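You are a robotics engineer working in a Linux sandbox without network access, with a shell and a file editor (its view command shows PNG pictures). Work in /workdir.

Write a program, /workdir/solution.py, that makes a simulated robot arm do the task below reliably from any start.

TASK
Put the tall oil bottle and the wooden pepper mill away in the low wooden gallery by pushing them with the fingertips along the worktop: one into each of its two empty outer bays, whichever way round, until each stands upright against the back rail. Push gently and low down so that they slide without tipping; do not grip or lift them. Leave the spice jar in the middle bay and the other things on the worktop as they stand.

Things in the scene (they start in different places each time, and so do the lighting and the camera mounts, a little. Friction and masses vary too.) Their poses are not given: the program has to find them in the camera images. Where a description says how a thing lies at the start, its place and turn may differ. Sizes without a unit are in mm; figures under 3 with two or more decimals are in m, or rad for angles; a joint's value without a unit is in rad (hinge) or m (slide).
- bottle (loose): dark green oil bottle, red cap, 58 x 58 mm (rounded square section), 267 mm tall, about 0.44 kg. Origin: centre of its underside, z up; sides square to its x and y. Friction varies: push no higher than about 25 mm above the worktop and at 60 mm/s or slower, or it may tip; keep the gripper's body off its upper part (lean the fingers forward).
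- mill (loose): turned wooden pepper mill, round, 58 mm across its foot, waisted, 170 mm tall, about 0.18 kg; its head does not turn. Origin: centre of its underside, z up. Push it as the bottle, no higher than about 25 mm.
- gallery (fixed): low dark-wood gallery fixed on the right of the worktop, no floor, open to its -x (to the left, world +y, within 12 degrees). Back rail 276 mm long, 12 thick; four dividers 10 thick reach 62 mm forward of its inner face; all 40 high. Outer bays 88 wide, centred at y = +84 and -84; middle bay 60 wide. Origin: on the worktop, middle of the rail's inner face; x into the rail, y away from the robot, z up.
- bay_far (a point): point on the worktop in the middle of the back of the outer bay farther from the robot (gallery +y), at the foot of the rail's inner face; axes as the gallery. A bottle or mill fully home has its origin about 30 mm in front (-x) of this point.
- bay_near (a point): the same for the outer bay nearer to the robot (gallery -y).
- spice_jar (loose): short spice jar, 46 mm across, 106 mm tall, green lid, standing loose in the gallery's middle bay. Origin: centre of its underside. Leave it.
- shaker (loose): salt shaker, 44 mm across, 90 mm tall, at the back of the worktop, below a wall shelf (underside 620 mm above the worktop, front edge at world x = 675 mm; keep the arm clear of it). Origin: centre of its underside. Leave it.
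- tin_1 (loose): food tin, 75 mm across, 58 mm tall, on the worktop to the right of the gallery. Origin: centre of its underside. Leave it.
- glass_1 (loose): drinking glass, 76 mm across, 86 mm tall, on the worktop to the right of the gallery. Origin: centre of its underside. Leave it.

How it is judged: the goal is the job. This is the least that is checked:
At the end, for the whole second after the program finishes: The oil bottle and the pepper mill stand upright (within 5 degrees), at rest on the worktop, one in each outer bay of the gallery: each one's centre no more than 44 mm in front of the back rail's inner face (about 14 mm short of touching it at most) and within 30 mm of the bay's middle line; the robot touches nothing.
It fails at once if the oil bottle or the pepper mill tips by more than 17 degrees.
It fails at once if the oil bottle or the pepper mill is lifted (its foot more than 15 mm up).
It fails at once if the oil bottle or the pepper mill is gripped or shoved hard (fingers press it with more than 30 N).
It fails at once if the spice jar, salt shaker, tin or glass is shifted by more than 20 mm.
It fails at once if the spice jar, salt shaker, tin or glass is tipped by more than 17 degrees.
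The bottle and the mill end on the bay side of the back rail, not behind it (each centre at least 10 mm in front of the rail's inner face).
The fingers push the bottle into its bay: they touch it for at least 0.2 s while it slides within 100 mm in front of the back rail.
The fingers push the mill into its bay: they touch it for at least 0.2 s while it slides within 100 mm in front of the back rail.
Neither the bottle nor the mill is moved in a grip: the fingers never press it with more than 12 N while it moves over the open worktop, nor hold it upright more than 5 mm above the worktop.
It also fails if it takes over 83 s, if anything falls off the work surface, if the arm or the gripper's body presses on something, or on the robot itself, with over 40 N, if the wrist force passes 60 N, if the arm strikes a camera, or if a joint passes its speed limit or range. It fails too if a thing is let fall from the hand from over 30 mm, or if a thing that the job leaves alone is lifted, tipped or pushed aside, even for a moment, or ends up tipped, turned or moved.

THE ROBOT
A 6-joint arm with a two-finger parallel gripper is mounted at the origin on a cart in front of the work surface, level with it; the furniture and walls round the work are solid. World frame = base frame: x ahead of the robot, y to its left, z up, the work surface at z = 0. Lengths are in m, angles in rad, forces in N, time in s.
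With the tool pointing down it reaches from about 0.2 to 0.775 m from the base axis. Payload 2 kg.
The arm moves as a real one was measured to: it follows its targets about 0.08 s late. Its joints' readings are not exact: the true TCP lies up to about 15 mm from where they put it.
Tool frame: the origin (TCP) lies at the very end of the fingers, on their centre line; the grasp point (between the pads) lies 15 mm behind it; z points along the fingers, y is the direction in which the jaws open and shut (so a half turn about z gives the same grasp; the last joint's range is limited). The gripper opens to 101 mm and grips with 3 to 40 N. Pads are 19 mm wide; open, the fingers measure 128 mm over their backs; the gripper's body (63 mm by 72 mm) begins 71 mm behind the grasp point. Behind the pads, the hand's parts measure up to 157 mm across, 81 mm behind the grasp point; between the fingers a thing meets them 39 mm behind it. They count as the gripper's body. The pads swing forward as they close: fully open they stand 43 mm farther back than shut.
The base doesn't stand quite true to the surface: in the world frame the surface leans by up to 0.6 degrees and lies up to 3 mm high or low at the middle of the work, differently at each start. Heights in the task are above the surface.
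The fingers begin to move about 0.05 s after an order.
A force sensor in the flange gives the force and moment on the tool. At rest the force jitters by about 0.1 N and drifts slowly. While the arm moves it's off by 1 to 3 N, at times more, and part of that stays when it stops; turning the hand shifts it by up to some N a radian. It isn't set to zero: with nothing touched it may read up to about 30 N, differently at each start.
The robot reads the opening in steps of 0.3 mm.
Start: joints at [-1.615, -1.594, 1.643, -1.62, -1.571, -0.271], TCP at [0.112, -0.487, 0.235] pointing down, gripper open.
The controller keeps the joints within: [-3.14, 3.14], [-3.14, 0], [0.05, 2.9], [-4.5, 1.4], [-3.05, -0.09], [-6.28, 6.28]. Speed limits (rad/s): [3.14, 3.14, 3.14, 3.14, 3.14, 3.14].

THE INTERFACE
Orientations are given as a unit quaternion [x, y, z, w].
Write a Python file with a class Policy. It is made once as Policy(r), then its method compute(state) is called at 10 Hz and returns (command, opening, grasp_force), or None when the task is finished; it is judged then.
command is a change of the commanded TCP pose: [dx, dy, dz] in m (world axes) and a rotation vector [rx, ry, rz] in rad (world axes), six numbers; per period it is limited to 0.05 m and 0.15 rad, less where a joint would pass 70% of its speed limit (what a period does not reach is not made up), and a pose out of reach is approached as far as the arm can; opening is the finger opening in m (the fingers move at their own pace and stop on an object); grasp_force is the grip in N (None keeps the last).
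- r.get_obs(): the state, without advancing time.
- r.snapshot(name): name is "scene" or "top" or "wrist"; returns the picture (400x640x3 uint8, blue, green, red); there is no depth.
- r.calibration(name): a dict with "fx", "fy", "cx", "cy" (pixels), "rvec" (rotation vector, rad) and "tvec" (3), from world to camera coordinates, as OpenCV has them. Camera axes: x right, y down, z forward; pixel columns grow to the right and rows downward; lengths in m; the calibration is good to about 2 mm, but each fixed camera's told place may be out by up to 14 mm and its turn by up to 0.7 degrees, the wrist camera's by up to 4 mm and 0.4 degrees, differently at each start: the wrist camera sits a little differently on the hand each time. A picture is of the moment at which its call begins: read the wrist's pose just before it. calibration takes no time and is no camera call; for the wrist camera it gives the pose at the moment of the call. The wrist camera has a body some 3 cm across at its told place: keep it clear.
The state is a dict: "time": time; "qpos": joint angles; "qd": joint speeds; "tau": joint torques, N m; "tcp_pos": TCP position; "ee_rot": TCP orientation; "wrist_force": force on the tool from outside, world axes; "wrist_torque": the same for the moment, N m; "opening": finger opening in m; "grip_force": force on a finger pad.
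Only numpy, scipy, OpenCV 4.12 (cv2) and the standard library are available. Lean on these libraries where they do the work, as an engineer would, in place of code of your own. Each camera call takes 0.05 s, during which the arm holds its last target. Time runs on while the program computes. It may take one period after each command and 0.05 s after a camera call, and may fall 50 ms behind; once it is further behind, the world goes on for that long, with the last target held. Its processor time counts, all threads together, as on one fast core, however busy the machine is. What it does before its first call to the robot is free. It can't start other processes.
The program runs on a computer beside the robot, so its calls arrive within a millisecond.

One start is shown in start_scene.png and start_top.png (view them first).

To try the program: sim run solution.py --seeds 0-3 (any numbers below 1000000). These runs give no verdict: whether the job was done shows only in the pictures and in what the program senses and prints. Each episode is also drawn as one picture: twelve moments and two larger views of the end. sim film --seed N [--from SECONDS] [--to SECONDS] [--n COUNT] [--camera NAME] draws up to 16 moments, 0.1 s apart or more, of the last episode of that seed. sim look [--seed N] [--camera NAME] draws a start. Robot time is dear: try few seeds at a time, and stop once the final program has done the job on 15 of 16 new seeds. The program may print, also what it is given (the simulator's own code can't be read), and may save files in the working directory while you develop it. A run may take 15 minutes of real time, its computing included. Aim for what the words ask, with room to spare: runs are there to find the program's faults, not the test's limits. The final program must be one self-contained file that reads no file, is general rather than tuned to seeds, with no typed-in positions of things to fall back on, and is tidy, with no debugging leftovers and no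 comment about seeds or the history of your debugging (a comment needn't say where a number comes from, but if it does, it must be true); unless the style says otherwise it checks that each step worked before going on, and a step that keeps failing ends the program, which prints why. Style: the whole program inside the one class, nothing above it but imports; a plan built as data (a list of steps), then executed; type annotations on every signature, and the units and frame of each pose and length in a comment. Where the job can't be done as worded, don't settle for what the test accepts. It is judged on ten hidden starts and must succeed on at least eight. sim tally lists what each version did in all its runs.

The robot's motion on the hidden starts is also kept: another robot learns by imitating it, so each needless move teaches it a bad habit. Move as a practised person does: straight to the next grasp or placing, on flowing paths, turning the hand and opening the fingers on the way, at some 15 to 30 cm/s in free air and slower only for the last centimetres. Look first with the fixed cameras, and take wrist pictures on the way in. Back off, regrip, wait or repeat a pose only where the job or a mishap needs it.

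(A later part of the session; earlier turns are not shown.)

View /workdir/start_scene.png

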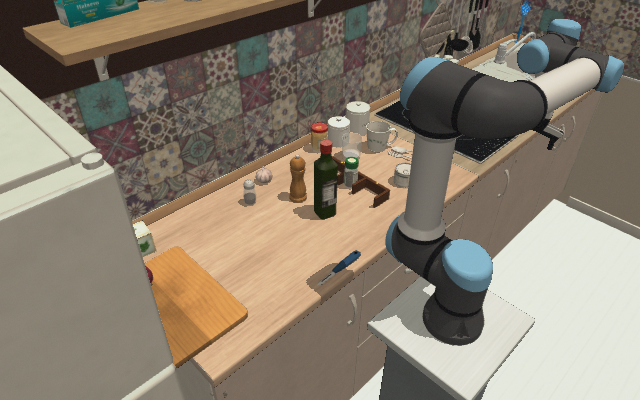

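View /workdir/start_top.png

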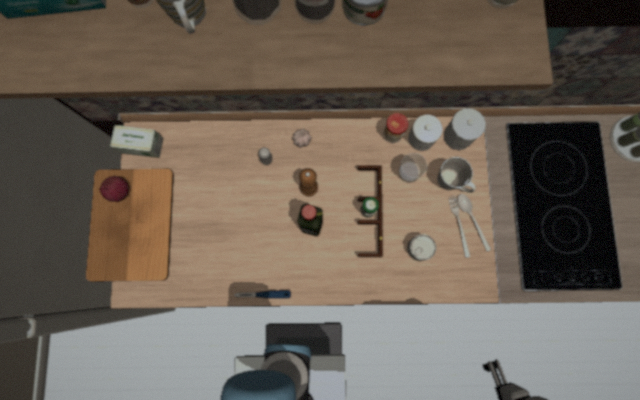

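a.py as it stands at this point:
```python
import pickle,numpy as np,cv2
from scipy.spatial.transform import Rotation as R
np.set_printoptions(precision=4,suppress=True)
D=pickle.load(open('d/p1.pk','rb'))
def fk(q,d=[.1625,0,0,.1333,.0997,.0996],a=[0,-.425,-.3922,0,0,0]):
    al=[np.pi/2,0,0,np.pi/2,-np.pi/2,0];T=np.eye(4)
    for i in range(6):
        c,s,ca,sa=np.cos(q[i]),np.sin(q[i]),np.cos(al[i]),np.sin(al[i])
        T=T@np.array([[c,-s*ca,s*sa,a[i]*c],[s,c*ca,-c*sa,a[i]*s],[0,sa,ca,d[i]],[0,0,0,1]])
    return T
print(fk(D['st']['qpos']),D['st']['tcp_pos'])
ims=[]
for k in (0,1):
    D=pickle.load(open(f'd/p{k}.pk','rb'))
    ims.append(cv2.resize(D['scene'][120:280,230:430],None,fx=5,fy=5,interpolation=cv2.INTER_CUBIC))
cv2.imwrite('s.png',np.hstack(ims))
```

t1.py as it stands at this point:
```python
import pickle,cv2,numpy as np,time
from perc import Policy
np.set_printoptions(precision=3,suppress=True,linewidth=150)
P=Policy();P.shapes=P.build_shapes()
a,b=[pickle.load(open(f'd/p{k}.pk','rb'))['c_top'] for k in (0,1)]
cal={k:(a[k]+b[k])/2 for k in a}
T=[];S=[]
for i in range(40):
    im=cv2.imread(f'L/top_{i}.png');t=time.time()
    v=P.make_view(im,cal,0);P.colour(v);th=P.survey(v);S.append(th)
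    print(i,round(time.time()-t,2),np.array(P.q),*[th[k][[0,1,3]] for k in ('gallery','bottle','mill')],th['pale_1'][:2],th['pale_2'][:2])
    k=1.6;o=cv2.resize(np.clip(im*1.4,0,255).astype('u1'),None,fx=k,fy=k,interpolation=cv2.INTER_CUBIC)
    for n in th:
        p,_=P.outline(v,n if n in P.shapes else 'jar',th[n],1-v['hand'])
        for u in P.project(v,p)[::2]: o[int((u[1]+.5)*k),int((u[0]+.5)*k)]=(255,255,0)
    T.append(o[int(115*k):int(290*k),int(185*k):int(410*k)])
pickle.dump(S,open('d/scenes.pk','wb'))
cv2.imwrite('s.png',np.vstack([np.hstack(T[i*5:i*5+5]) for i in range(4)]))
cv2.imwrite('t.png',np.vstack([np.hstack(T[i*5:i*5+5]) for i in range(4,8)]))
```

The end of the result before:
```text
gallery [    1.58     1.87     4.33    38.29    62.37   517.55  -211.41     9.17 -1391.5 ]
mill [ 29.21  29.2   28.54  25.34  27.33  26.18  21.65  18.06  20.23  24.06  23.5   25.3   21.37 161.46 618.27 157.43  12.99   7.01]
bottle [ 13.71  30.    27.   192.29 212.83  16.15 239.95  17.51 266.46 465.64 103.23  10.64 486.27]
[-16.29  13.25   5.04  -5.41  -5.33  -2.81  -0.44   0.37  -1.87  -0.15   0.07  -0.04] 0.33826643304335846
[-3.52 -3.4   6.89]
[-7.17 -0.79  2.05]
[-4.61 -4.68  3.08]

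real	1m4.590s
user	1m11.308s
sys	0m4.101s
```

```bash
cd /workdir; cat > solution.py <<'E'
from typing import Any, Callable, Generator, Optional

import cv2
import numpy as np
from scipy.optimize import least_squares
from scipy.spatial.transform import Rotation
from scipy.special import comb


class Policy:
    """Pushes the oil bottle and the pepper mill into the outer bays of the gallery.

    The hand leans forward with its fingers a little apart. The two tips rest on a side of the bottle, or
    cradle the mill, so each thing follows the hand along a gentle curve. The top camera finds the things,
    a list of steps is planned, and wrist pictures correct each step while it runs.

    Lengths are in m, angles in rad, forces in N, speeds in m/s. "World" is the base frame as the joint
    readings give it. There are two kinds of pose, both in the world frame unless a comment says otherwise:
      thing pose (x, y, z, yaw): the thing's origin and its turn about z;
      hand pose (x, y, z, heading, lean): the TCP, the direction of pushing, and the fingers' tilt from
      straight down towards that direction. The wrist camera is on the forward, upper side of the hand.
    """

    # Outlines of the standing things: (height above the foot, half width), m, in the thing's frame.
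    PROFILE = {
        "bottle": [(0.0, 0.027), (0.003, 0.03), (0.05, 0.03), (0.1, 0.03), (0.15, 0.03), (0.192, 0.03),
                   (0.213, 0.016), (0.24, 0.016), (0.24, 0.0175), (0.267, 0.0175)],
        "mill": [(0.0, 0.0292), (0.005, 0.0292), (0.011, 0.0285), (0.016, 0.0255), (0.028, 0.0273),
                 (0.042, 0.0262), (0.06, 0.0216), (0.078, 0.018), (0.095, 0.0202), (0.11, 0.024),
                 (0.116, 0.0235), (0.132, 0.0253), (0.146, 0.0214), (0.161, 0.007)],
        "jar": [(0.0, 0.026), (0.106, 0.026)],
    }
    # Upright cylinders that enclose each thing: (radius, height), m.
    BULK = {"bottle": [(0.037, 0.205), (0.02, 0.267)], "mill": [(0.029, 0.17)],
            "jar": [(0.026, 0.106)], "shaker": [(0.028, 0.09)]}
    HALF = 0.0295                                   # m, half width of the bottle's and the mill's foot
    CORNER = {"bottle": 0.0137, "mill": 0.0295}     # m, radius of the foot's corners
    DIVIDERS = (-0.133, -0.035, 0.035, 0.133)       # m, gallery y
    BAYS = {"near": -0.084, "far": 0.084}           # m, gallery y
    # Room that the robot keeps out of: (low corner, high corner), m, world frame.
    KEEP_OUT = np.array([
        [(0.2, 0.62, -1.0), (2.0, 2.0, 2.0)],       # fridge
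        [(0.675, -2.0, 0.62), (2.0, 2.0, 2.0)],     # wall shelf
        [(0.86, -2.0, -1.0), (2.0, 2.0, 2.0)],      # back wall
        [(0.28, 0.38, -1.0), (2.0, 2.0, 0.09)],     # left end of the worktop
        [(0.28, -2.0, -1.0), (0.33, 2.0, 0.02)],    # front strip of the worktop
        [(0.76, -2.0, -1.0), (2.0, 2.0, 0.06)],     # back strip of the worktop
        [(0.28, -2.0, -1.0), (2.0, -0.32, 0.14)]])  # right end of the worktop

    # Spheres that enclose the hand: (x, y, z, radius), m, tool frame. The last is the wrist camera.
    HAND = np.array([(0, s * y, z, r) for y, z, r in ((0.017, -0.012, 0.012), (0.02, -0.04, 0.02),
                                                     (0.02, -0.075, 0.027)) for s in (-1, 1)]
                    + [(0, 0, z, 0.048) for z in (-0.12, -0.17, -0.22, -0.27)] + [(0.0835, 0.0064, -0.172, 0.025)])
    # The open fingers in a wrist picture from a truly mounted camera: row of the tips, and columns of the
    # inner edges 22 rows below that (pixels); and how far those edges are in front of the camera (m).
    FINGERS = (265.2, 153.8, 437.7)
    FINGER_DEPTH = 0.1506

    GAP = 0.024                                     # m, opening of the fingers
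    LEAN = np.radians(40)
    HEIGHT = 0.012                                  # m, TCP above the worktop; the tips touch 8 mm higher
    REACH = {"bottle": 0.035, "mill": 0.029}        # m, from the TCP forward to the pushed thing's axis
    GATE = np.array([0.04, 0.045])                  # m, behind and above contact: where a push is entered and left
    CREEP = 0.004                                   # m, the last stretch to the rail, which is done by feel
    TRAVEL_SPEED, PUSH_SPEED, TOUCH_SPEED, CREEP_SPEED = 0.28, 0.05, 0.03, 0.008
    ACCELERATION = 0.5                              # m/s^2
    PERIOD = 0.1                                    # s
    TRIES = 3

    class StepFailed(Exception):
        """A step did not work; the message says why."""

    def __init__(self, r: Any) -> None:
        cv2.setNumThreads(1)
        self.r = r
        self.shapes = self.build_shapes()
        self.things: dict[str, np.ndarray] = {}     # thing poses
        self.sighted: set[str] = set()              # things that the wrist camera has measured
        self.stowed: dict[str, str] = {}            # the bay of each thing that is put away
        self.mount = np.zeros(3)                    # m, wrist camera frame: correction to its told place
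        self.state: dict = {}
        self.forces: list[np.ndarray] = []          # N, world axes, one for each period
        self.target = np.zeros(5)                   # hand pose last commanded
        self.speed = 0.0
        self.overrun = 0.0                          # m by which the last period's move passed the end of its path
        self.program = self.run()

    def compute(self, state: dict) -> Optional[tuple[np.ndarray, float, float]]:
        self.state = state
        self.forces.append(np.asarray(state["wrist_force"], float))
        pose = next(self.program, None)
        if pose is None:
            return None
        turn = Rotation.from_matrix(self.tool_axes(pose) @ self.tool_axes(self.target).T).as_rotvec()
        command = np.r_[pose[:3] - self.target[:3], turn]
        self.target = pose
        return command, self.GAP, 20.0

    # ------------------------------------------------------------------------------------------ geometry

    def build_shapes(self) -> dict[str, list[np.ndarray]]:
        """Each thing as a list of convex pieces: corner points, m, in its own frame (the hand: tool frame)."""
        def box(xs: tuple, ys: tuple, zs: tuple) -> np.ndarray:
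            return np.array([(x, y, z) for x in xs for y in ys for z in zs])

        def board(x0: float, x1: float, y0: float, y1: float) -> np.ndarray:
            ease, end, top = 0.0018, 0.004, 0.0385
            return np.vstack([box((x0, x1), (y0 + end, y1 - end), (ease, top - ease)),
                              box((x0 + end, x1 - end), (y0, y1), (ease, top - ease)),
                              box((x0 + ease, x1 - ease), (y0 + ease, y1 - ease), (0.0, top))])

        angle = (np.arange(32) + 0.5) * np.pi / 16
        circle = np.column_stack([np.cos(angle), np.sin(angle)])
        shapes = {}
        for name, profile in self.PROFILE.items():
            rings = []
            for z, half in profile:
                corner = self.CORNER[name] if name == "bottle" and half > 0.02 else half
                rings.append(np.column_stack([corner * circle + (half - corner) * np.sign(circle), np.full(32, z)]))
            shapes[name] = [np.vstack(pair) for pair in zip(rings, rings[1:])]
        shapes["gallery"] = [board(0.0, 0.012, -0.138, 0.138)] + [
            board(-0.062, 0.006, y - 0.005, y + 0.005) for y in self.DIVIDERS]
        shapes["hand"] = [box((-0.01, 0.01), (s * self.GAP / 2, s * (self.GAP / 2 + 0.012)), (-0.035, -0.002))
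                          for s in (-1, 1)] + [box((-0.008, 0.008), (-0.038, 0.038), (-0.11, -0.035))]
        return shapes

    @staticmethod
    def to_world(points: np.ndarray, pose: np.ndarray) -> np.ndarray:
        """Points (m) from the frame of a thing pose to the world frame."""
        c, s = np.cos(pose[3]), np.sin(pose[3])
        return points @ np.array([[c, s, 0], [-s, c, 0], [0, 0, 1]]) + pose[:3]

    def to_local(self, points: np.ndarray, pose: np.ndarray) -> np.ndarray:
        """Points (m) from the world frame to the frame of a thing pose."""
        return self.to_world(points - pose[:3], np.array([0, 0, 0, -pose[3]]))

    @staticmethod
    def wrap(angle: float, period: float = 2 * np.pi) -> float:
        return (angle + period / 2) % period - period / 2

    @staticmethod
    def bezier(controls: np.ndarray, count: int) -> np.ndarray:
        """Samples (..., count, d) of Bezier curves with control points (..., n, d)."""
        degree = controls.shape[-2] - 1
        k, t = np.arange(degree + 1), np.linspace(0, 1, count)[:, None]
        return (comb(degree, k) * t ** k * (1 - t) ** (degree - k)) @ controls

    @staticmethod
    def tool_axes(hand: np.ndarray) -> np.ndarray:
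        """Rotation matrices, tool to world, of hand poses (..., 5)."""
        ch, sh, cl, sl = np.cos(hand[..., 3]), np.sin(hand[..., 3]), np.cos(hand[..., 4]), np.sin(hand[..., 4])
        return np.stack([ch * cl, sh, ch * sl, sh * cl, -ch, sh * sl, sl, 0 * ch, -cl], -1).reshape(ch.shape + (3, 3))

    def measured_hand(self, state: dict) -> np.ndarray:
        """The hand pose that the joint readings give."""
        axes = Rotation.from_quat(state["ee_rot"]).as_matrix()
        return np.r_[state["tcp_pos"], np.arctan2(axes[0, 1], -axes[1, 1]), np.arctan2(axes[2, 0], -axes[2, 2])]

    def behind(self, poses: np.ndarray, hold: np.ndarray) -> np.ndarray:
        """Hand poses that push a thing at poses (x, y, z, heading); hold: its axis ahead and left of the TCP, m."""
        x, y, z, heading = np.moveaxis(poses, -1, 0)
        c, s = np.cos(heading), np.sin(heading)
        return np.stack([x - c * hold[0] + s * hold[1], y - s * hold[0] - c * hold[1], z + self.HEIGHT,
                         heading, np.full_like(x, self.LEAN)], -1)

    @staticmethod
    def backed(hand: np.ndarray, offset: np.ndarray) -> np.ndarray:
        """Hand poses moved by offset: (back against the heading, up), m."""
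        heading, zero = hand[..., 3], 0 * hand[..., 3]
        return hand + np.stack([-offset[0] * np.cos(heading), -offset[0] * np.sin(heading),
                                zero + offset[1], zero, zero], -1)

    def home(self, bay: str) -> np.ndarray:
        """Thing pose against the rail in the middle of a bay."""
        gallery = self.things["gallery"]
        return np.r_[self.to_world(np.array([-self.HALF, self.BAYS[bay], 0.0]), gallery), gallery[3]]

    def layout(self) -> dict[str, np.ndarray]:
        """Thing poses of all that stands about; the spice jar is taken to be in the middle of its bay."""
        jar = np.r_[self.to_world(np.array([-0.028, 0.0, 0.0]), self.things["gallery"]), 0.0]
        return {**self.things, "jar": jar}

    # ---------------------------------------------------------------------------------------- perception

    @staticmethod
    def camera(calibration: dict, shift: np.ndarray) -> dict:
        """Pinhole model, world to camera; shift (m, camera frame) corrects the told place."""
        return {"R": Rotation.from_rotvec(calibration["rvec"]).as_matrix(),
                "t": np.ravel(calibration["tvec"]) + shift,
                "f": np.array([calibration["fx"], calibration["fy"]]),
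                "c": np.array([calibration["cx"], calibration["cy"]])}

    @staticmethod
    def project(view: dict, points: np.ndarray) -> np.ndarray:
        """Pixel places of world points (m)."""
        p = points @ view["R"].T + view["t"]
        return p[..., :2] / np.maximum(p[..., 2:], 1e-3) * view["f"] + view["c"]

    @staticmethod
    def lookup(picture: np.ndarray, uv: np.ndarray) -> np.ndarray:
        """Values of a picture at pixel places (..., 2); zero outside it."""
        grid = np.ascontiguousarray(uv.reshape(len(uv), -1, 2), np.float32)
        return cv2.remap(picture, grid, None, cv2.INTER_LINEAR).reshape(uv.shape[:-1] + picture.shape[2:])

    def take_picture(self, name: str) -> dict:
        """A picture with its camera model, the pixels free of the hand, and log colours relative to the worktop."""
        state = self.r.get_obs()
        view = self.camera(self.r.calibration(name), self.mount * (name == "wrist"))
        view["image"] = self.r.snapshot(name).astype(np.float32)
        view["hand"] = self.measured_hand(state)
        axes = self.tool_axes(view["hand"])
        view["free"] = 1 - self.silhouette(view, [p @ axes.T + view["hand"][:3] for p in self.shapes["hand"]], 4)
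        worktop = np.stack(np.meshgrid(np.arange(0.32, 0.8, 0.01), np.arange(-0.3, 0.36, 0.01), [0.0]), -1)
        uv = self.project(view, worktop.reshape(-1, 3))
        colours = self.lookup(view["image"], uv)[self.lookup(view["free"], uv) > 0]
        if len(colours) < 20:
            raise self.StepFailed(f"the {name} camera does not show the worktop")
        wood = np.median(colours[colours[:, 1] >= np.percentile(colours[:, 1], 35)], axis=0)
        view["log"] = cv2.split(cv2.log((cv2.GaussianBlur(view["image"], (0, 0), 0.8) + 6) / (wood + 6)))
        return view

    def calibrate_mount(self) -> None:
        """Correct the wrist camera's told place from where it shows the open fingers."""
        model = self.camera(self.r.calibration("wrist"), np.zeros(3))
        grey = self.r.snapshot("wrist").astype(np.float32).mean(2)

        def edge(place: tuple, outward: tuple, half_length: int) -> float:
            steps, normal = np.arange(-20, 21), np.array(outward) / np.hypot(*outward)
            along = np.arange(-half_length, half_length + 1)[:, None, None] * normal[::-1] * (-1, 1)
            profile = self.lookup(grey, place + steps[:, None] * normal + along).mean(0)
            best = 3 + np.argmax(np.convolve(np.diff(np.log(profile + 10)), np.ones(3), "same")[3:-3])
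            return np.average(steps[best - 2:best + 3] + 0.5, weights=np.diff(profile)[best - 2:best + 3].clip(1e-3))

        row0, left0, right0 = self.FINGERS
        right = right0 - edge((right0, row0 + 28), (-1, -0.12), 6)
        row = row0 - edge((right + 22, row0), (0, -1), 4)
        left = left0 + edge((left0, row + 22), (1, -0.15), 10)
        right = right0 - edge((right0, row + 22), (-1, -0.12), 10)
        seen, told = (np.r_[(np.array([(a + b) / 2, v]) - model["c"]) / model["f"], 1.0] * (right0 - left0) / (b - a)
                      for v, a, b in ((row, left, right), self.FINGERS))
        shift = (seen - told) * self.FINGER_DEPTH
        if np.abs(shift).max() < 0.007:
            self.mount = shift

    @staticmethod
    def evidence(view: dict, kind: str) -> np.ndarray:
        """How much each pixel looks like a kind of thing; bare worktop, lit or shaded, is near zero."""
        blue, green, red = view["log"]
        if kind == "mill":
            return np.clip(red - blue, 0, 0.5)
        if kind == "shaker":
            return np.clip(blue - red, 0, 0.3)
        greenish, dark = 2 * green - red - blue, np.clip(-green - 0.45, 0, 0.8)
        if kind == "gallery":
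            return dark + np.clip(2 * (red - blue), -0.5, 0.6)
        cap, glass = np.clip(-greenish, 0, 0.6), np.maximum(dark + np.clip(2 * greenish, -0.2, 0.5), 0)
        return {"cap": cap, "glass": glass, "bottle": np.maximum(glass, 3 * (cap - 0.2))}[kind]

    def placed(self, name: str, pose: np.ndarray) -> list[np.ndarray]:
        """A thing's convex pieces at a thing pose: m, world frame."""
        return [self.to_world(piece, pose) for piece in self.shapes[name]]

    def hulls(self, view: dict, pieces: list[np.ndarray]) -> list[tuple[np.ndarray, np.ndarray]]:
        """The rim of each piece that is in front of the camera: as world points (m) and as pixels."""
        rims = []
        for piece in pieces:
            if (piece @ view["R"][2] + view["t"][2]).min() > 0.02:
                uv = self.project(view, piece)
                order = cv2.convexHull(uv.astype(np.float32), returnPoints=False)[:, 0]
                rims.append((piece[order], uv[order]))
        return rims

    def silhouette(self, view: dict, pieces: list[np.ndarray], grow: int = 0) -> np.ndarray:
        """Mask of the pixels that pieces (m, world frame) cover, grown by some pixels."""
        mask = np.zeros(view["image"].shape[:2], np.uint8)
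        for _, uv in self.hulls(view, pieces):
            cv2.fillConvexPoly(mask, np.round(uv * 16).astype(np.int32), 1, shift=4)
        return cv2.dilate(mask, np.ones((2 * grow + 1,) * 2, np.uint8))

    def outline(self, view: dict, name: str, pose: np.ndarray, free: np.ndarray) -> tuple[np.ndarray, np.ndarray]:
        """World points (m) on the visible outline of a thing, and their outward normals in the picture."""
        pieces = self.placed(name, pose)
        rims = self.hulls(view, pieces)
        if not rims:
            return np.zeros((0, 3)), np.zeros((0, 2))
        start = np.vstack([points for points, _ in rims])
        edge = np.vstack([np.roll(points, -1, 0) - points for points, _ in rims])
        along = np.vstack([np.roll(uv, -1, 0) - uv for _, uv in rims])
        run = np.r_[0, np.cumsum(np.linalg.norm(edge, axis=1))]
        at = np.interp(np.arange(0.001, run[-1], 0.002), run, np.arange(len(run)))
        index = at.astype(int)
        points = start[index] + edge[index] * (at - index)[:, None]
        normals = along[index, ::-1] * (1, -1) / np.linalg.norm(along[index], axis=1, keepdims=True)
        uv, mask = self.project(view, points), self.silhouette(view, pieces)
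        keep = (self.lookup(free, uv) > 0) & (self.lookup(mask, uv + 1.5 * normals) == 0)
        keep &= (self.lookup(mask, uv + 4 * normals) == 0) & (self.lookup(view["free"], uv + 3 * normals) > 0)
        if name == "bottle" and np.linalg.norm(view["R"] @ pose[:3] + view["t"]) < 0.3:
            keep &= np.abs(points[:, 2] - pose[2] - 0.088) > 0.053      # close up, the labels stand proud
        return points[keep], normals[keep]

    def find_edges(self, view: dict, likeness: np.ndarray, uv: np.ndarray, normals: np.ndarray,
                   reach: int) -> tuple[np.ndarray, np.ndarray]:
        """Distance (pixels) along each normal to the thing's edge, and whether there is a clear one."""
        steps = np.arange(-reach - 3, reach + 4)
        rays = uv[:, None] + steps[:, None] * normals[:, None]
        drop = cv2.filter2D(self.lookup(likeness, rays), -1, np.array([[0.2, 0.4, 0.4, 0, -0.4, -0.4, -0.2]]))[:, 3:-3]
        rows, best = np.arange(len(uv)), np.argmax(drop * (1 - 0.3 * (steps[3:-3] / reach) ** 2), axis=1)
        across = self.lookup(view["image"], rays)[rows[:, None], best[:, None] + np.arange(7)]
        inner, outer = across[:, :2].mean(1, keepdims=True), across[:, -2:].mean(1, keepdims=True)
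        share = ((across[:, 1:6] - outer) * (inner - outer)).sum(2) / (((inner - outer) ** 2).sum(2) + 1e-6)
        return steps[best + 3] + np.clip(share.sum(1) - 2.5, -1.5, 1.5), drop[rows, best] > 0.25

    def fit(self, view: dict, name: str, evidence: np.ndarray, guess: np.ndarray, sigma: np.ndarray,
            free: np.ndarray, reaches: tuple) -> tuple[np.ndarray, float]:
        """Thing pose whose outline meets the picture's edges, and the share of the outline that does.

        sigma is the doubt in the guess (m, m, m, rad); reaches are the search distances (pixels) of the rounds.
        """
        inside = (self.silhouette(view, self.placed(name, guess)) & free) > 0
        if inside.sum() < 100:
            return guess, 0.0
        likeness = np.clip(evidence / max(float(np.percentile(evidence[inside], 60)), 0.08), 0, 1)
        pose, agreement = guess, 0.0
        for reach in reaches:
            points, normals = self.outline(view, name, pose, free)
            if len(points) < 25:
                return guess, 0.0
            uv, own = self.project(view, points), self.to_local(points, pose)
            offset, found = self.find_edges(view, likeness, uv, normals, reach)
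            slope = np.column_stack([((self.project(view, self.to_world(own, pose + d)) - uv) * normals).sum(1) / 1e-5
                                     for d in np.eye(4) * 1e-5])
            step, miss = np.zeros(4), offset
            for scale in np.geomspace(reach, 0.9, 8):
                weighted = slope.T * found / (1 + (miss / scale) ** 2) ** 2 / 4
                step = np.linalg.solve(weighted @ slope + np.diag(sigma ** -2.0),
                                       weighted @ offset + (guess - pose) / sigma ** 2)
                miss = offset - slope @ step
            pose, agreement = pose + step, float(np.mean(found & (np.abs(miss) < 1.3)))
        return pose, agreement

    def slide(self, view: dict, name: str, evidence: np.ndarray, guess: np.ndarray, free: np.ndarray,
              distance: float) -> np.ndarray:
        """The guessed thing pose, slid up to a distance (m) over the worktop to where its silhouette matches best."""
        mask = self.silhouette(view, self.placed(name, guess)).astype(np.float32)[::2, ::2]
        template = (mask - cv2.GaussianBlur(mask, (0, 0), 4)) * free[::2, ::2]
        middle = guess[:3] + (0, 0, 0.03)
        slope = (self.project(view, middle + np.eye(3)[:2] * 1e-3) - self.project(view, middle)).T / 1e-3
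        reach = int(np.clip(np.abs(slope).max() * distance / 2, 2, 40))
        padded = cv2.copyMakeBorder(cv2.pyrDown(evidence * free), *[reach] * 4, cv2.BORDER_REPLICATE)
        best = cv2.minMaxLoc(cv2.matchTemplate(padded, template, cv2.TM_CCORR))[3]
        return guess + np.r_[np.linalg.solve(slope, 2.0 * (np.array(best) - reach)), 0, 0]

    def survey(self) -> None:
        """Find the gallery, the bottle, the mill and the shaker with the top camera."""
        view = self.take_picture("top")
        cell = 0.003                                # m; the grid covers the worktop, world frame
        grid = np.stack(np.meshgrid(np.arange(0.24, 0.9, cell), np.arange(-0.48, 0.42, cell), [0.0],
                                    indexing="ij"), -1)[:, :, 0]
        x, y = grid[..., 0], grid[..., 1]

        def section(picture: np.ndarray, height: float, radius: float) -> np.ndarray:
            level = self.lookup(picture, self.project(view, grid + (0, 0, height)))
            return cv2.GaussianBlur(level, (0, 0), 0.6 * radius / cell)

        def peak(score: np.ndarray) -> np.ndarray:
            return np.r_[grid[np.unravel_index(np.argmax(score), score.shape)], 0.0]

        def refine(name: str, guesses: list[np.ndarray], free: np.ndarray) -> np.ndarray:
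            evidence, sigma = self.evidence(view, name), np.array([0.05, 0.05, 1e-5, 0.5])
            pose, agreement = max((self.fit(view, name, evidence, guess, sigma, free, (3, 2, 2))
                                   for guess in guesses), key=lambda result: result[1])
            if agreement < 0.35:
                raise self.StepFailed(f"the top camera does not show the {name}")
            self.things[name] = pose
            return free & (1 - self.silhouette(view, self.placed(name, pose), 1))

        level, matches = section(self.evidence(view, "gallery"), 0.035, 0.001), []
        for yaw in np.radians(np.arange(-104, -75, 2)):
            template = np.zeros((111, 61), np.float32)
            for piece in self.placed("gallery", np.array([0, 0, 0, yaw])):
                corners = np.round((piece[:, 1::-1] / cell + (30, 55)) * 16).astype(np.int32)
                cv2.fillConvexPoly(template, cv2.convexHull(corners), 1.0, shift=4)
            score = cv2.filter2D(level, -1, template - cv2.GaussianBlur(template, (0, 0), 3))
            score *= (x > 0.38) & (x < 0.7) & (y < 0.1)
            matches.append((score.max(), peak(score) + (0, 0, 0, yaw)))
        free = refine("gallery", [max(matches, key=lambda match: match[0])[1]], view["free"])

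        area = (self.to_local(grid, self.things["gallery"])[..., 0] < -0.06) & (x > 0.33) & (x < 0.82) & (y < 0.34)
        guess = peak(area * section(self.evidence(view, "cap"), 0.258, 0.017)
                     * section(self.evidence(view, "glass"), 0.1, 0.04))
        free = refine("bottle", [guess + (0, 0, 0, yaw) for yaw in np.arange(3) * np.pi / 6], free)
        warm = self.evidence(view, "mill") * free
        guess = peak(area * (section(warm, 0.135, 0.024) + 0.6 * section(warm, 0.03, 0.027)
                             - section(warm, 0.08, 0.08)))
        free = refine("mill", [guess], free)
        self.things["shaker"] = peak(area * (x > 0.6) * section(self.evidence(view, "shaker") * free, 0.05, 0.022))

    def in_sight(self, name: str) -> bool:
        """Whether the wrist camera now has most of a thing's foot in the picture and clear of the fingers."""
        points = np.array([(x, y, 0) for x in (-0.03, 0.03) for y in (-0.03, 0.03)])
        if name == "gallery":
            points = np.array([(x, y, 0) for x in (-0.06, 0.0) for y in self.DIVIDERS])
        model = self.camera(self.r.calibration("wrist"), self.mount)
        u, v = self.project(model, self.to_world(points, self.things[name])).T
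        return np.mean((np.abs(u - 320) < 300) & (v > 10) & (v < 215)) > 0.8

    def measure(self, view: dict, name: str, doubt: float, height_doubt: float) -> bool:
        """Update a thing pose from a wrist picture, searching within doubt (m); False if it is not there."""
        guess, evidence = self.things[name], self.evidence(view, name)
        others = [piece for other, pose in self.layout().items() if other != name and other in self.PROFILE
                  and (other != "jar" or name == "gallery") for piece in self.placed(other, pose)]
        free = view["free"] & (1 - self.silhouette(view, others, 8))
        sigma = np.array([doubt / 2, doubt / 2, height_doubt, {"bottle": 0.2, "gallery": 0.02, "mill": 1e-3}[name]])
        start = self.slide(view, name, evidence, guess, free, doubt)
        pose, agreement = self.fit(view, name, evidence, start, sigma, free, (10, 5, 2))
        self.trace("measure", name, view, guess, pose, agreement, free)
        if agreement < 0.4:
            return False
        if name not in self.sighted:                # the top camera's error is much the same for all things
            self.sighted.add(name)
            for other in self.things.keys() - self.sighted:
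                self.things[other] = self.things[other] + np.r_[(pose - guess)[:3], 0]
        self.things[name] = pose
        return True

    # ------------------------------------------------------------------------------------------ planning

    def robot_spheres(self, hand: np.ndarray) -> tuple[np.ndarray, np.ndarray, np.ndarray]:
        """Spheres round hand, wrist and forearm at hand poses: centres (m, world frame) and radii (m).

        The third result is the room (m) left to the arm's inner and outer reach, and between camera and forearm.
        """
        upper, fore, offset, link, tool, shoulder = 0.425, 0.3922, 0.1333, 0.0997, 0.333, np.array([0, 0, 0.1625])
        axes, up = self.tool_axes(hand), np.array([0.0, 0.0, 1.0])
        gripper = hand[..., None, :3] + self.HAND[:, :3] @ np.swapaxes(axes, -1, -2)
        wrist = hand[..., :3] - tool * axes[..., 2]
        radius = np.maximum(np.hypot(wrist[..., 0], wrist[..., 1]), offset + 1e-3)
        pan = np.arctan2(wrist[..., 1], wrist[..., 0]) - np.arcsin(offset / radius)
        side = np.stack([-np.sin(pan), np.cos(pan), 0 * pan], -1)
        outward = np.cross(axes[..., 2], side)
        outward /= np.linalg.norm(outward, axis=-1, keepdims=True)
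        knee = wrist - link * outward
        forearm_end = knee - offset * side
        span = np.linalg.norm(forearm_end - shoulder, axis=-1, keepdims=True)
        line = (forearm_end - shoulder) / span
        along = np.minimum((span ** 2 + fore ** 2 - upper ** 2) / (2 * span), fore - 1e-4)
        to_elbow = -along * line + np.sqrt(np.abs(fore ** 2 - along ** 2)) * np.cross(line, side)
        arm = np.stack([wrist - 0.015 * axes[..., 2], knee - 0.015 * outward, knee - offset / 2 * side,
                        forearm_end - 0.015 * side] + [forearm_end + k * to_elbow for k in (0.17, 0.34, 0.51)], -2)
        camera_room = np.linalg.norm(arm[..., 2:, :] - gripper[..., -1:, :], axis=-1).min(-1) - 0.07
        room = np.stack([span[..., 0] - 0.2, 0.8 - span[..., 0], camera_room, radius - 0.19,
                         (arm @ up).min(-1) - 0.1], -1)
        return np.concatenate([gripper, arm], -2), np.r_[self.HAND[:, 3], np.full(7, 0.052)], room

    def divider_posts(self) -> np.ndarray:
        """World points (m) along the dividers' centre lines."""
        return self.to_world(np.array([(x, y, 0) for y in self.DIVIDERS for x in (-0.057, -0.035, -0.012)]),
                             self.things["gallery"])

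    def cylinders(self, layout: dict[str, np.ndarray], skip: str = "") -> np.ndarray:
        """Rows (x, y, radius, top), m, world frame, of the cylinders round the standing things."""
        return np.array([(pose[0], pose[1], radius, pose[2] + height) for name, pose in layout.items()
                         if name != skip for radius, height in self.BULK.get(name, ())])

    def clearances(self, hand: np.ndarray, cylinders: np.ndarray) -> np.ndarray:
        """The robot's distance (m) at hand poses to each cylinder, each keep-out box and each of its own limits."""
        centres, radii, room = self.robot_spheres(hand)
        x, y, z = np.moveaxis(centres, -1, 0)[..., None]
        wide, high = np.hypot(x - cylinders[:, 0], y - cylinders[:, 1]) - cylinders[:, 2], z - cylinders[:, 3]
        round_things = np.where((wide > 0) & (high > 0), np.hypot(wide, high), np.maximum(wide, high))
        boxes = np.max([np.maximum(low - v, v - top) for v, low, top in
                        zip((x, y, z), self.KEEP_OUT[:, 0].T, self.KEEP_OUT[:, 1].T)], axis=0)
        return np.concatenate([(np.concatenate([round_things, boxes], -1) - radii[:, None]).min(-2), room], -1)

    @staticmethod
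    def optimise(terms: Callable[[np.ndarray], tuple[np.ndarray, np.ndarray]], start: np.ndarray,
                 rounds: int) -> tuple[np.ndarray, float, float]:
        """Minimise a batched function giving (wishes, breaches of limits); returns values, cost and worst breach."""
        def residuals(batch: np.ndarray) -> np.ndarray:
            wishes, breaches = terms(batch)
            return np.concatenate([wishes, np.maximum(breaches, 0)], -1)

        def jacobian(values: np.ndarray) -> np.ndarray:
            rows = residuals(values + np.eye(len(values) + 1, len(values)) * 1e-6)
            return (rows[:-1] - rows[-1]).T / 1e-6

        result = least_squares(lambda values: residuals(values[None])[0], start, jacobian, method="lm",
                               x_scale=1.0, ftol=3e-3, max_nfev=rounds)
        return result.x, float(result.cost), float(terms(result.x[None])[1].max())

    def stroke_controls(self, stroke: dict, shape: np.ndarray, start: np.ndarray) -> np.ndarray:
        """Control points (x, y, z, heading), world frame, of a pushed thing's curve from a thing pose.

        shape holds, in m (angles times 0.1 m), the four inner points' departures from the straight line,
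        then the headings at the start (for the round mill only) and at the end, and, where the stroke
        only brings the thing in front of its bay, the end's place in the gallery frame.
        """
        home = self.home(stroke["bay"])
        first, last = np.tile(start, (len(shape), 1)), np.tile(home, (len(shape), 1))
        if stroke["thing"] == "mill":
            first[:, 3] = home[3] + 10 * shape[:, 12]
        else:
            first[:, 3] = stroke["face"] + self.wrap(start[3] - stroke["face"], np.pi / 2)
        last[:, 3] += 10 * shape[:, 13]
        if not stroke["final"]:
            last[:, :3] = self.to_world(np.c_[shape[:, 14:16], np.zeros(len(shape))], home)
        controls = first[:, None] + np.linspace(0, 1, 6)[:, None] * (last - first)[:, None]
        controls[:, 1:5, [0, 1, 3]] += shape[:, :12].reshape(-1, 4, 3) * (1, 1, 10)
        return controls

    def stroke_terms(self, stroke: dict, shape: np.ndarray, start: np.ndarray,
                     layout: dict[str, np.ndarray]) -> tuple[np.ndarray, np.ndarray]:
        """Wishes and breaches for a batch of stroke shapes: short, smooth, steady on both fingers, and clear."""
        name = stroke["thing"]
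        controls = self.stroke_controls(stroke, shape, start)
        poses = self.bezier(controls, 25)
        move, heading = np.diff(poses, axis=1), (poses[:, 1:, 3] + poses[:, :-1, 3]) / 2
        ahead = move[..., 0] * np.cos(heading) + move[..., 1] * np.sin(heading)
        aside = move[..., 1] * np.cos(heading) - move[..., 0] * np.sin(heading)
        length = np.hypot(ahead, aside) + 1e-4
        # Where the line of the pushing force crosses the fingertips (m), for a foot with a 26 mm radius of gyration.
        lever = (0.026 ** 2 * move[..., 3] + self.HALF * aside) / length
        bends = np.diff(controls, 2, axis=1) * (1, 1, 0, 0.08)
        wishes = [12 * ahead, 12 * aside, 0.12 * aside / length, 8 * lever, 2.0 * move[..., 3],
                  4 * bends.reshape(len(shape), -1), shape[:, 12:13] * 0.3, shape[:, 13:14] * 30 * stroke["final"]]

        gaps = self.divider_posts()[:, :2] - poses[..., None, :2]
        c, s = np.cos(poses[..., 3:]), np.sin(poses[..., 3:])
        flat = self.HALF - self.CORNER[name]
        to_dividers = np.hypot(np.maximum(np.abs(gaps[..., 0] * c + gaps[..., 1] * s) - flat, 0),
                               np.maximum(np.abs(gaps[..., 1] * c - gaps[..., 0] * s) - flat, 0)
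                               ).min(-1) - self.CORNER[name] - 0.005
        cylinders = self.cylinders(layout, name)
        to_things = (np.linalg.norm(poses[..., None, :2] - cylinders[:, :2], axis=-1) - cylinders[:, 2]).min(-1)
        hand = self.behind(poses[:, ::2], np.array([self.REACH[name], 0.0]))
        hand = np.concatenate([hand, self.backed(hand[:, [0, -1]], self.GATE)], 1)
        posts = np.c_[self.divider_posts()[::3, :2], np.tile((0.005, start[2] + 0.04), (4, 1))]
        clear = self.clearances(hand, np.vstack([cylinders, posts]))
        clear[..., len(cylinders):len(cylinders) + 4] += 0.008
        breaches = [300 * (np.abs(lever) - 0.009 * ahead / length), 8 * (np.abs(aside) - 0.45 * ahead) / length,
                    300 * (0.012 - to_dividers), 150 * (self.BULK[name][0][0] + 0.02 - to_things),
                    150 * (np.abs(poses[..., 0] - 0.545) - 0.175), 150 * (0.02 - clear.reshape(len(shape), -1))]
        return np.concatenate(wishes, -1), np.concatenate(breaches, -1)

    def plan_strokes(self, name: str, bay: str, layout: dict[str, np.ndarray], pair: bool) -> tuple[float, list[dict]]:
        """The best way of pushing a thing into a bay, in one stroke or in a pair of them, and its cost."""
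        start, home = layout[name], self.home(bay)
        mouth = self.to_world(np.array([-0.06, 0.0, 0.0]), home) - start[:3]
        bearing = np.arctan2(mouth[1], mouth[0]) if mouth[:2] @ mouth[:2] > 0.02 ** 2 else home[3]
        nearest = bearing + (self.wrap(start[3] - bearing, np.pi / 2) if name == "bottle" else 0.0)
        spread = np.pi / 2 if name == "bottle" else 0.7
        ways = []
        for face in (nearest, nearest - spread, nearest + spread):
            if abs(face - bearing) > (1.9 if pair else 1.15) or (ways and ways[0][0] < 0.7):
                continue
            first = {"thing": name, "bay": bay, "face": face, "final": not pair}
            guess = np.r_[np.zeros(12), (face - home[3]) / 10, 0.0]
            if not pair:
                first["shape"], cost, breach = self.optimise(
                    lambda batch: self.stroke_terms(first, batch, start, layout), guess, 18)
                ways.append((cost + 100 * (breach > 1), [first]))
                continue
            midway = start[:3] + 0.05 * np.array([np.cos(face), np.sin(face), 0.0])
            second = {**first, "final": True, "face": home[3]}

            def both(batch: np.ndarray) -> tuple[np.ndarray, np.ndarray]:
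                end = self.stroke_controls(first, batch[:, :16], start)[:, -1]
                terms = zip(self.stroke_terms(first, batch[:, :16], start, layout),
                            self.stroke_terms(second, batch[:, 16:], end, layout))
                return tuple(np.concatenate(term, -1) for term in terms)

            guess[13] = guess[12]
            shapes, cost, breach = self.optimise(both, np.r_[guess, self.to_local(midway, home)[:2], np.zeros(14)], 25)
            first["shape"], second["shape"] = shapes[:16], shapes[16:]
            ways.append((cost + 2 + 100 * (breach > 1), [first, second]))
        return min(ways, key=lambda way: way[0])
E
python3 - <<'E'
s=open('/workdir/solution.py').read()
s=s.replace("first, last = np.tile(start, (len(shape), 1)), np.tile(home, (len(shape), 1))","first, last = start + np.zeros((len(shape), 4)), home + np.zeros((len(shape), 4))")
s=s.replace("self.wrap(start[3] - stroke[\"face\"], np.pi / 2)","self.wrap(first[:, 3] - stroke[\"face\"], np.pi / 2)")
s=s.replace("np.tile((0.005, start[2] + 0.04), (4, 1))","np.tile((0.005, layout[\"gallery\"][2] + 0.04), (4, 1))")
open('/workdir/solution.py','w').write(s)
E
cat > t5.py <<'E'
import pickle,cv2,numpy as np,time,sys
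from solution import Policy
np.set_printoptions(precision=3,suppress=True,linewidth=170)
D=[pickle.load(open(f'd/p{k}.pk','rb')) for k in (0,1)]
cal={k:(D[0]['c_top'][k]+D[1]['c_top'][k])/2 for k in D[0]['c_top']}
class Rb:
    def get_obs(s): return D[0]['st']
    def calibration(s,n): return cal if n=='top' else D[0]['c_wrist']
    def snapshot(s,n): return cv2.imread(f'L/{n}_{s.i}.png')
Policy.run=lambda s:None
r=Rb();S=[];M=[]
for i in range(40):
    r.i=i;P=Policy(r);t=time.time();P.survey();P.calibrate_mount();t1=time.time();S.append(P.things);M.append(P.mount)
    out=[]
    for n,o in (('bottle','mill'),('mill','bottle')):
        for bay,ob in (('near','far'),('far','near')):
            for lay in (P.layout(),{**P.layout(),o:P.home(ob)}):
                out.append(P.plan_strokes(n,bay,lay,False)[0])
    c=np.array(out).reshape(2,2,2)
    best=min(c[0,b,k]+c[1,1-b,1-k] for b in (0,1) for k in (0,1))
    print(i,round(t1-t,2),round(time.time()-t1,2),P.things['bottle'][3].round(2),c.ravel().round(1),round(best,1))
pickle.dump(S,open('d/scenes.pk','wb'));print(1000*np.mean(M,0),1000*np.std(M,0),1000*np.abs(M).min(0),1000*np.abs(M).max(0))
log,pics=pickle.load(open('d/e1.pk','rb'))
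print(P.measured_hand(pics[22][1]),P.robot_spheres(P.measured_hand(pics[22][1])))
def fk(q,n,d=[.1625,0,0,.1333,.0997,.333],a=[0,-.425,-.3922,0,0,0]):
    al=[np.pi/2,0,0,np.pi/2,-np.pi/2,0];T=np.diag([-1.,-1,1,1])
    for i in range(n):
        c,s,ca,sa=np.cos(q[i]),np.sin(q[i]),np.cos(al[i]),np.sin(al[i])
        T=T@np.array([[c,-s*ca,s*sa,a[i]*c],[s,c*ca,-c*sa,a[i]*s],[0,sa,ca,d[i]],[0,0,0,1]])
    return T[:3,3]
print([fk(pics[22][1]['qpos'],n) for n in (2,3,4,5)])
E
OMP_NUM_THREADS=1 python3 t5.py
```

```text
0 1.51 0.78 1.1 [  1.    1.    0.3   0.3   0.4   0.4 332.6   0.5] 0.7
1 1.07 1.13 0.53 [  0.5   0.5   0.3   0.3 115.5   1.1 135.5   0.8] 1.3
2 0.53 0.66 0.14 [492.7 492.5   0.1   0.1   0.2   0.2 131.5   0.4] 0.3
3 1.46 0.58 -0.64 [420.4 325.1 324.8 324.8   0.1   0.1   0.2   0.2] 324.9
4 0.69 1.01 0.67 [  0.4   0.4 188.5   0.8 104.5   0.2 112.1   0.2] 0.5
5 0.52 0.82 0.24 [108.  108.  155.6   0.1   0.4   0.4 293.4   0.5] 0.5
6 0.75 0.81 0.65 [223.5 104.1 103.6 103.6   0.2   0.1   0.2   0.2] 103.7
7 0.79 1.24 0.08 [  0.1   0.1 127.    0.7 153.8   0.3 101.8   0.2] 0.3
8 0.47 1.02 0.65 [  0.6   0.6   3.    0.3   1.    1.  126.4   0.5] 1.1
9 0.82 0.79 0.3 [140.6   0.3 178.1   0.1   0.2   0.2 426.9   0.3] 0.4
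10 0.36 0.69 0.75 [  0.7   0.7 104.1 104.1   1.3   0.4   0.4   0.4] 1.1
11 0.4 1.31 0.81 [102.7 102.7   8.2   0.7 103.6 103.5 104.3   0.4] 103.1
12 0.94 1.1 0.94 [122.9   0.5   0.4   0.4 267.8   1.6 111.4   0.4] 2.0
13 0.37 0.73 0.2 [0.4 0.4 4.2 0.7 1.  0.3 0.2 0.2] 0.6
14 0.49 1.08 0.21 [  0.5   0.5   0.4   0.4 124.    1.7 104.4   0.4] 0.9
15 0.61 0.63 1.02 [101.5 101.5 121.9 104.4   0.2   0.2   0.3   0.2] 101.7
16 0.75 0.97 -0.08 [  0.3   0.3 124.6   0.5 103.9   0.3   0.1   0.1] 0.4
17 0.57 1.19 0.75 [  0.3   0.2 102.  102.  176.9   0.5 102.5   0.6] 0.8
18 0.48 0.78 1.09 [176.8   0.3   0.6   0.5 113.3   0.4   2.1   0.5] 1.0
19 0.53 1.53 0.78 [  0.4   0.4   0.8   0.5 118.3 111.6   1.5   1.5] 1.8
20 0.63 0.75 0.12 [328.6   1.6   0.3   0.3   0.2   0.2   0.3   0.3] 0.5
21 0.35 0.59 -0.05 [383.  372.    0.1   0.1   0.1   0.1 293.3   0.3] 0.2
22 0.38 1.56 0.75 [  0.2   0.2 206.1   0.4 212.5 141.2 102.2   0. ] 0.2
23 0.57 1.26 0.87 [  0.6   0.2   0.4   0.4 119.3   0.5   1.    0.3] 0.9
24 0.52 0.81 0.91 [611.5 471.7 468.9 468.9   0.    0.  105.3   0.3] 468.9
25 0.6 0.63 0.68 [0.5 0.5 0.8 0.5 0.4 0.4 1.  0.5] 0.8
26 0.4 0.75 -0.13 [  0.3   0.3   0.5   0.5 119.8   0.6 102.3   0.4] 0.7
27 0.93 1.21 0.34 [  0.3   0.3 103.7   0.3 122.8   0.3 103.4   0.3] 0.6
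28 0.6 1.23 0.8 [  0.3   0.3 180.5   0.6 160.8 156.8   0.    0. ] 0.3
29 0.42 0.79 0.6 [  0.2   0.2 138.8   0.4 118.5   0.3 115.3   0.2] 0.5
30 0.4 0.71 0.79 [  1.5   0.3   0.4   0.2   0.2   0.2 158.4   0.3] 0.5
31 0.44 0.75 0.59 [  0.4   0.4   0.9   0.4 128.6   0.4   0.6   0.2] 0.7
32 0.76 0.61 0.12 [1.4 0.9 0.4 0.4 0.4 0.4 0.4 0.4] 0.8
33 0.52 1.14 0.42 [  0.3   0.3 124.5   0.3 117.9   1.1 101.1   0.1] 0.4
34 0.6 1.09 0.37 [131.3 131.3 131.3   0.2   1.2   1.  106.6   0.6] 1.3
35 0.62 1.07 0.46 [120.5 102.5   0.5   0.4 103.  102.8   0.3   0.3] 102.9
36 0.52 1.14 0.35 [  0.8   0.4 110.6   0.4 110.7   0.3 117.4   0.2] 1.1
37 0.49 0.93 0.34 [215.7   0.9   0.3   0.3   0.6   0.6 169.3   0.3] 0.9
38 0.59 1.59 0.06 [  0.2   0.2 226.9   0.6 303.8   1.6 114.3   0.1] 0.3
39 0.5 1.09 0.69 [  0.5   0.5   0.4   0.4   0.8   0.8 118.3   0.5] 1.0
[-0.073 -0.098 -0.153] [1.513 1.843 1.673] [0.027 0.109 0.033] [3.615 4.255 3.103]
[ 0.42   0.18   0.03  -0.96   0.698] (array([[0.429, 0.196, 0.039],
       [0.402, 0.177, 0.039],
       [0.422, 0.213, 0.061],
       [0.389, 0.19 , 0.061],
       [0.409, 0.231, 0.087],
       [0.376, 0.208, 0.087],
       [0.376, 0.243, 0.122],
       [0.357, 0.27 , 0.16 ],
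       [0.339, 0.296, 0.199],
       [0.32 , 0.322, 0.237],
       [0.388, 0.214, 0.215],
       [0.292, 0.363, 0.297],
       [0.201, 0.292, 0.282],
       [0.251, 0.245, 0.283],
       [0.296, 0.177, 0.283],
       [0.251, 0.165, 0.333],
       [0.214, 0.141, 0.383],
       [0.178, 0.117, 0.434]]), array([0.012, 0.012, 0.02 , 0.02 , 0.027, 0.027, 0.048, 0.048, 0.048, 0.048, 0.025, 0.052, 0.052, 0.052, 0.052, 0.052, 0.052, 0.052]), array([0.164, 0.436, 0.05 , 0.273, 0.182]))
[array([0.072, 0.048, 0.579]), array([0.287, 0.189, 0.282]), array([0.214, 0.3  , 0.282]), array([0.297, 0.355, 0.285])]
```

```bash
cd /workdir; sed -i 's/(1.9 if pair else 1.15)/(1.9 if pair else 1.6)/' solution.py; cat > t6.py <<'E'
import pickle,cv2,numpy as np,time,sys
from solution import Policy
np.set_printoptions(precision=3,suppress=True,linewidth=170)
S=pickle.load(open('d/scenes.pk','rb'))
Policy.run=lambda s:None
def why(P,st,start,lay):
    w,b=P.stroke_terms(st,st['shape'][None],start,lay);b=b[0]
    nm=['lever']*24+['cone']*24+['div']*25+['things']*25+['strip']*25
    cyl=[n for n in lay if n!=st['thing'] for _ in P.BULK.get(n,())]+['post']*4+['fridge','shelf','wall','left','front','back','right','inner','outer','cam','rad','low']
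    nm+=[c+('_gate' if k>12 else '') for k in range(15) for c in cyl];d={}
    for n,x in zip(nm,b):
        if x>.3:d[n]=max(d.get(n,0),round(float(x),1))
    return d
for i in (3,6,11,15,24,35):
    P=Policy(None);P.things=S[i];print(i,S[i])
    for n,o in (('bottle','mill'),('mill','bottle')):
        for bay,ob in (('near','far'),('far','near')):
            for k,lay in enumerate((P.layout(),{**P.layout(),o:P.home(ob)})):
                c,s=P.plan_strokes(n,bay,lay,False)
                if c>50:
                    t=time.time();c2,s2=P.plan_strokes(n,bay,lay,True)
                    print('  ',n,bay,k,round(c,1),round(s[0]['face'],2),why(P,s[0],lay[n],lay),'pair',round(c2,1),round(time.time()-t,2))
E
OMP_NUM_THREADS=1 python3 t6.py
```

```text
3 {'gallery': array([ 0.477, -0.255, -0.   , -1.534]), 'bottle': array([ 0.679,  0.165, -0.   , -0.645]), 'mill': array([ 0.462, -0.067, -0.   , -0.057]), 'shaker': array([0.792, 0.192, 0.   , 0.   ])}
   bottle near 0 420.4 -2.22 {'lever': 0.5, 'cone': 1.5, 'div': 0.5, 'things': 1.8, 'shaker': 3.1, 'wall': 7.0, 'back': 4.8, 'outer': 7.2, 'post': 1.0, 'mill': 9.1, 'front': 1.8, 'shaker_gate': 2.0, 'wall_gate': 10.6, 'back_gate': 2.2, 'outer_gate': 13.9} pair 211.6 1.37
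   bottle near 1 325.1 -2.22 {'div': 0.5, 'shaker': 3.1, 'wall': 7.0, 'back': 4.8, 'outer': 7.2, 'shaker_gate': 2.0, 'wall_gate': 10.6, 'back_gate': 2.2, 'outer_gate': 13.9} pair 119.4 1.33
6 {'gallery': array([ 0.502, -0.237, -0.   , -1.653]), 'bottle': array([ 0.597,  0.211, -0.   ,  0.653]), 'mill': array([ 0.478, -0.038,  0.   , -0.096]), 'shaker': array([0.759, 0.222, 0.   , 0.   ])}
   bottle near 0 223.5 -0.92 {'lever': 1.2, 'cone': 2.1, 'div': 2.8, 'things': 2.6, 'left': 2.0, 'back': 1.3, 'wall': 0.9, 'mill': 10.0, 'post': 1.3, 'left_gate': 1.4, 'mill_gate': 1.1} pair 231.8 0.87
   bottle near 1 104.1 -0.92 {'left': 2.0, 'left_gate': 1.4} pair 105.6 0.75
   bottle far 0 103.6 -0.92 {'left': 2.0, 'left_gate': 1.4} pair 105.3 0.9
   bottle far 1 103.6 -0.92 {'left': 2.0, 'left_gate': 1.4} pair 105.3 0.65
11 {'gallery': array([ 0.435, -0.253, -0.   , -1.779]), 'bottle': array([ 0.492,  0.166, -0.   ,  0.812]), 'mill': array([ 0.555,  0.102, -0.   , -0.078]), 'shaker': array([0.765, 0.147, 0.   , 0.   ])}
   bottle near 0 102.7 -2.33 {'strip': 1.6, 'post': 0.6, 'front': 0.8} pair 104.6 1.28
   bottle near 1 102.7 -2.33 {'strip': 1.6, 'post': 0.6, 'front': 0.8} pair 104.6 0.82
   mill near 0 103.6 -2.2 {'strip': 1.6, 'post': 1.1, 'front': 1.2} pair 105.6 2.12
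   mill near 1 103.5 -2.2 {'strip': 1.6, 'post': 1.1, 'front': 1.2} pair 105.3 1.96
   mill far 0 104.3 -2.34 {'lever': 0.9, 'div': 0.4, 'bottle': 1.9} pair 107.4 3.61
15 {'gallery': array([ 0.579, -0.225, -0.   , -1.756]), 'bottle': array([0.414, 0.19 , 0.   , 1.019]), 'mill': array([ 0.62 ,  0.053,  0.   , -0.032]), 'shaker': array([0.768, 0.183, 0.   , 0.   ])}
   bottle near 0 101.5 -2.12 {'left_gate': 1.2} pair 103.2 1.22
   bottle near 1 101.5 -2.12 {'left_gate': 1.2} pair 103.1 1.04
   bottle far 0 121.9 -0.55 {'lever': 1.1, 'div': 1.0, 'front': 2.6, 'mill': 4.1, 'back': 0.9} pair 120.6 1.34
   bottle far 1 102.6 -2.12 {'left_gate': 1.2} pair 103.8 0.96
24 {'gallery': array([ 0.584, -0.128, -0.   , -1.586]), 'bottle': array([ 0.705,  0.086, -0.   ,  0.905]), 'mill': array([ 0.52 ,  0.014, -0.   , -0.036]), 'shaker': array([0.792, 0.162, 0.   , 0.   ])}
   bottle near 0 611.5 -2.24 {'lever': 1.5, 'cone': 0.9, 'div': 3.9, 'things': 5.0, 'shaker': 8.1, 'wall': 11.5, 'back': 5.7, 'outer': 6.6, 'mill': 8.5, 'post': 4.1, 'shaker_gate': 6.4, 'wall_gate': 15.2, 'back_gate': 3.9, 'outer_gate': 13.2} pair 789.8 0.97
   bottle near 1 471.7 -2.24 {'lever': 0.6, 'shaker': 8.1, 'wall': 11.5, 'back': 5.7, 'outer': 6.6, 'shaker_gate': 6.4, 'wall_gate': 15.2, 'back_gate': 3.9, 'outer_gate': 13.2} pair 644.4 1.16
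   bottle far 0 120.2 -0.67 {'lever': 2.5, 'cone': 0.4, 'div': 1.3, 'shaker': 0.7, 'back': 1.9} pair 230.8 1.39
   bottle far 1 120.2 -0.67 {'lever': 2.5, 'cone': 0.4, 'div': 1.3, 'shaker': 0.7, 'back': 1.9} pair 127.3 2.08
   mill far 0 105.3 -0.35 {'lever': 0.3, 'div': 0.4, 'bottle': 0.6, 'jar': 0.3, 'post': 2.7, 'bottle_gate': 0.5} pair 107.3 2.66
35 {'gallery': array([ 0.465, -0.295, -0.   , -1.405]), 'bottle': array([ 0.518,  0.087, -0.   ,  0.458]), 'mill': array([0.431, 0.052, 0.   , 0.024]), 'shaker': array([0.744, 0.198, 0.   , 0.   ])}
   bottle near 0 120.5 -2.68 {'lever': 2.5, 'cone': 0.5, 'div': 0.4, 'things': 2.6, 'post': 0.9, 'front': 1.3} pair 104.4 2.0
   bottle near 1 102.5 -2.68 {'div': 0.7, 'front': 1.2, 'post': 1.0} pair 104.4 0.69
   mill near 0 103.0 -1.8 {'front': 1.4, 'post': 1.4} pair 104.8 1.53
   mill near 1 102.8 -1.1 {'div': 0.3, 'front': 1.5, 'post': 1.4} pair 104.7 1.65
```

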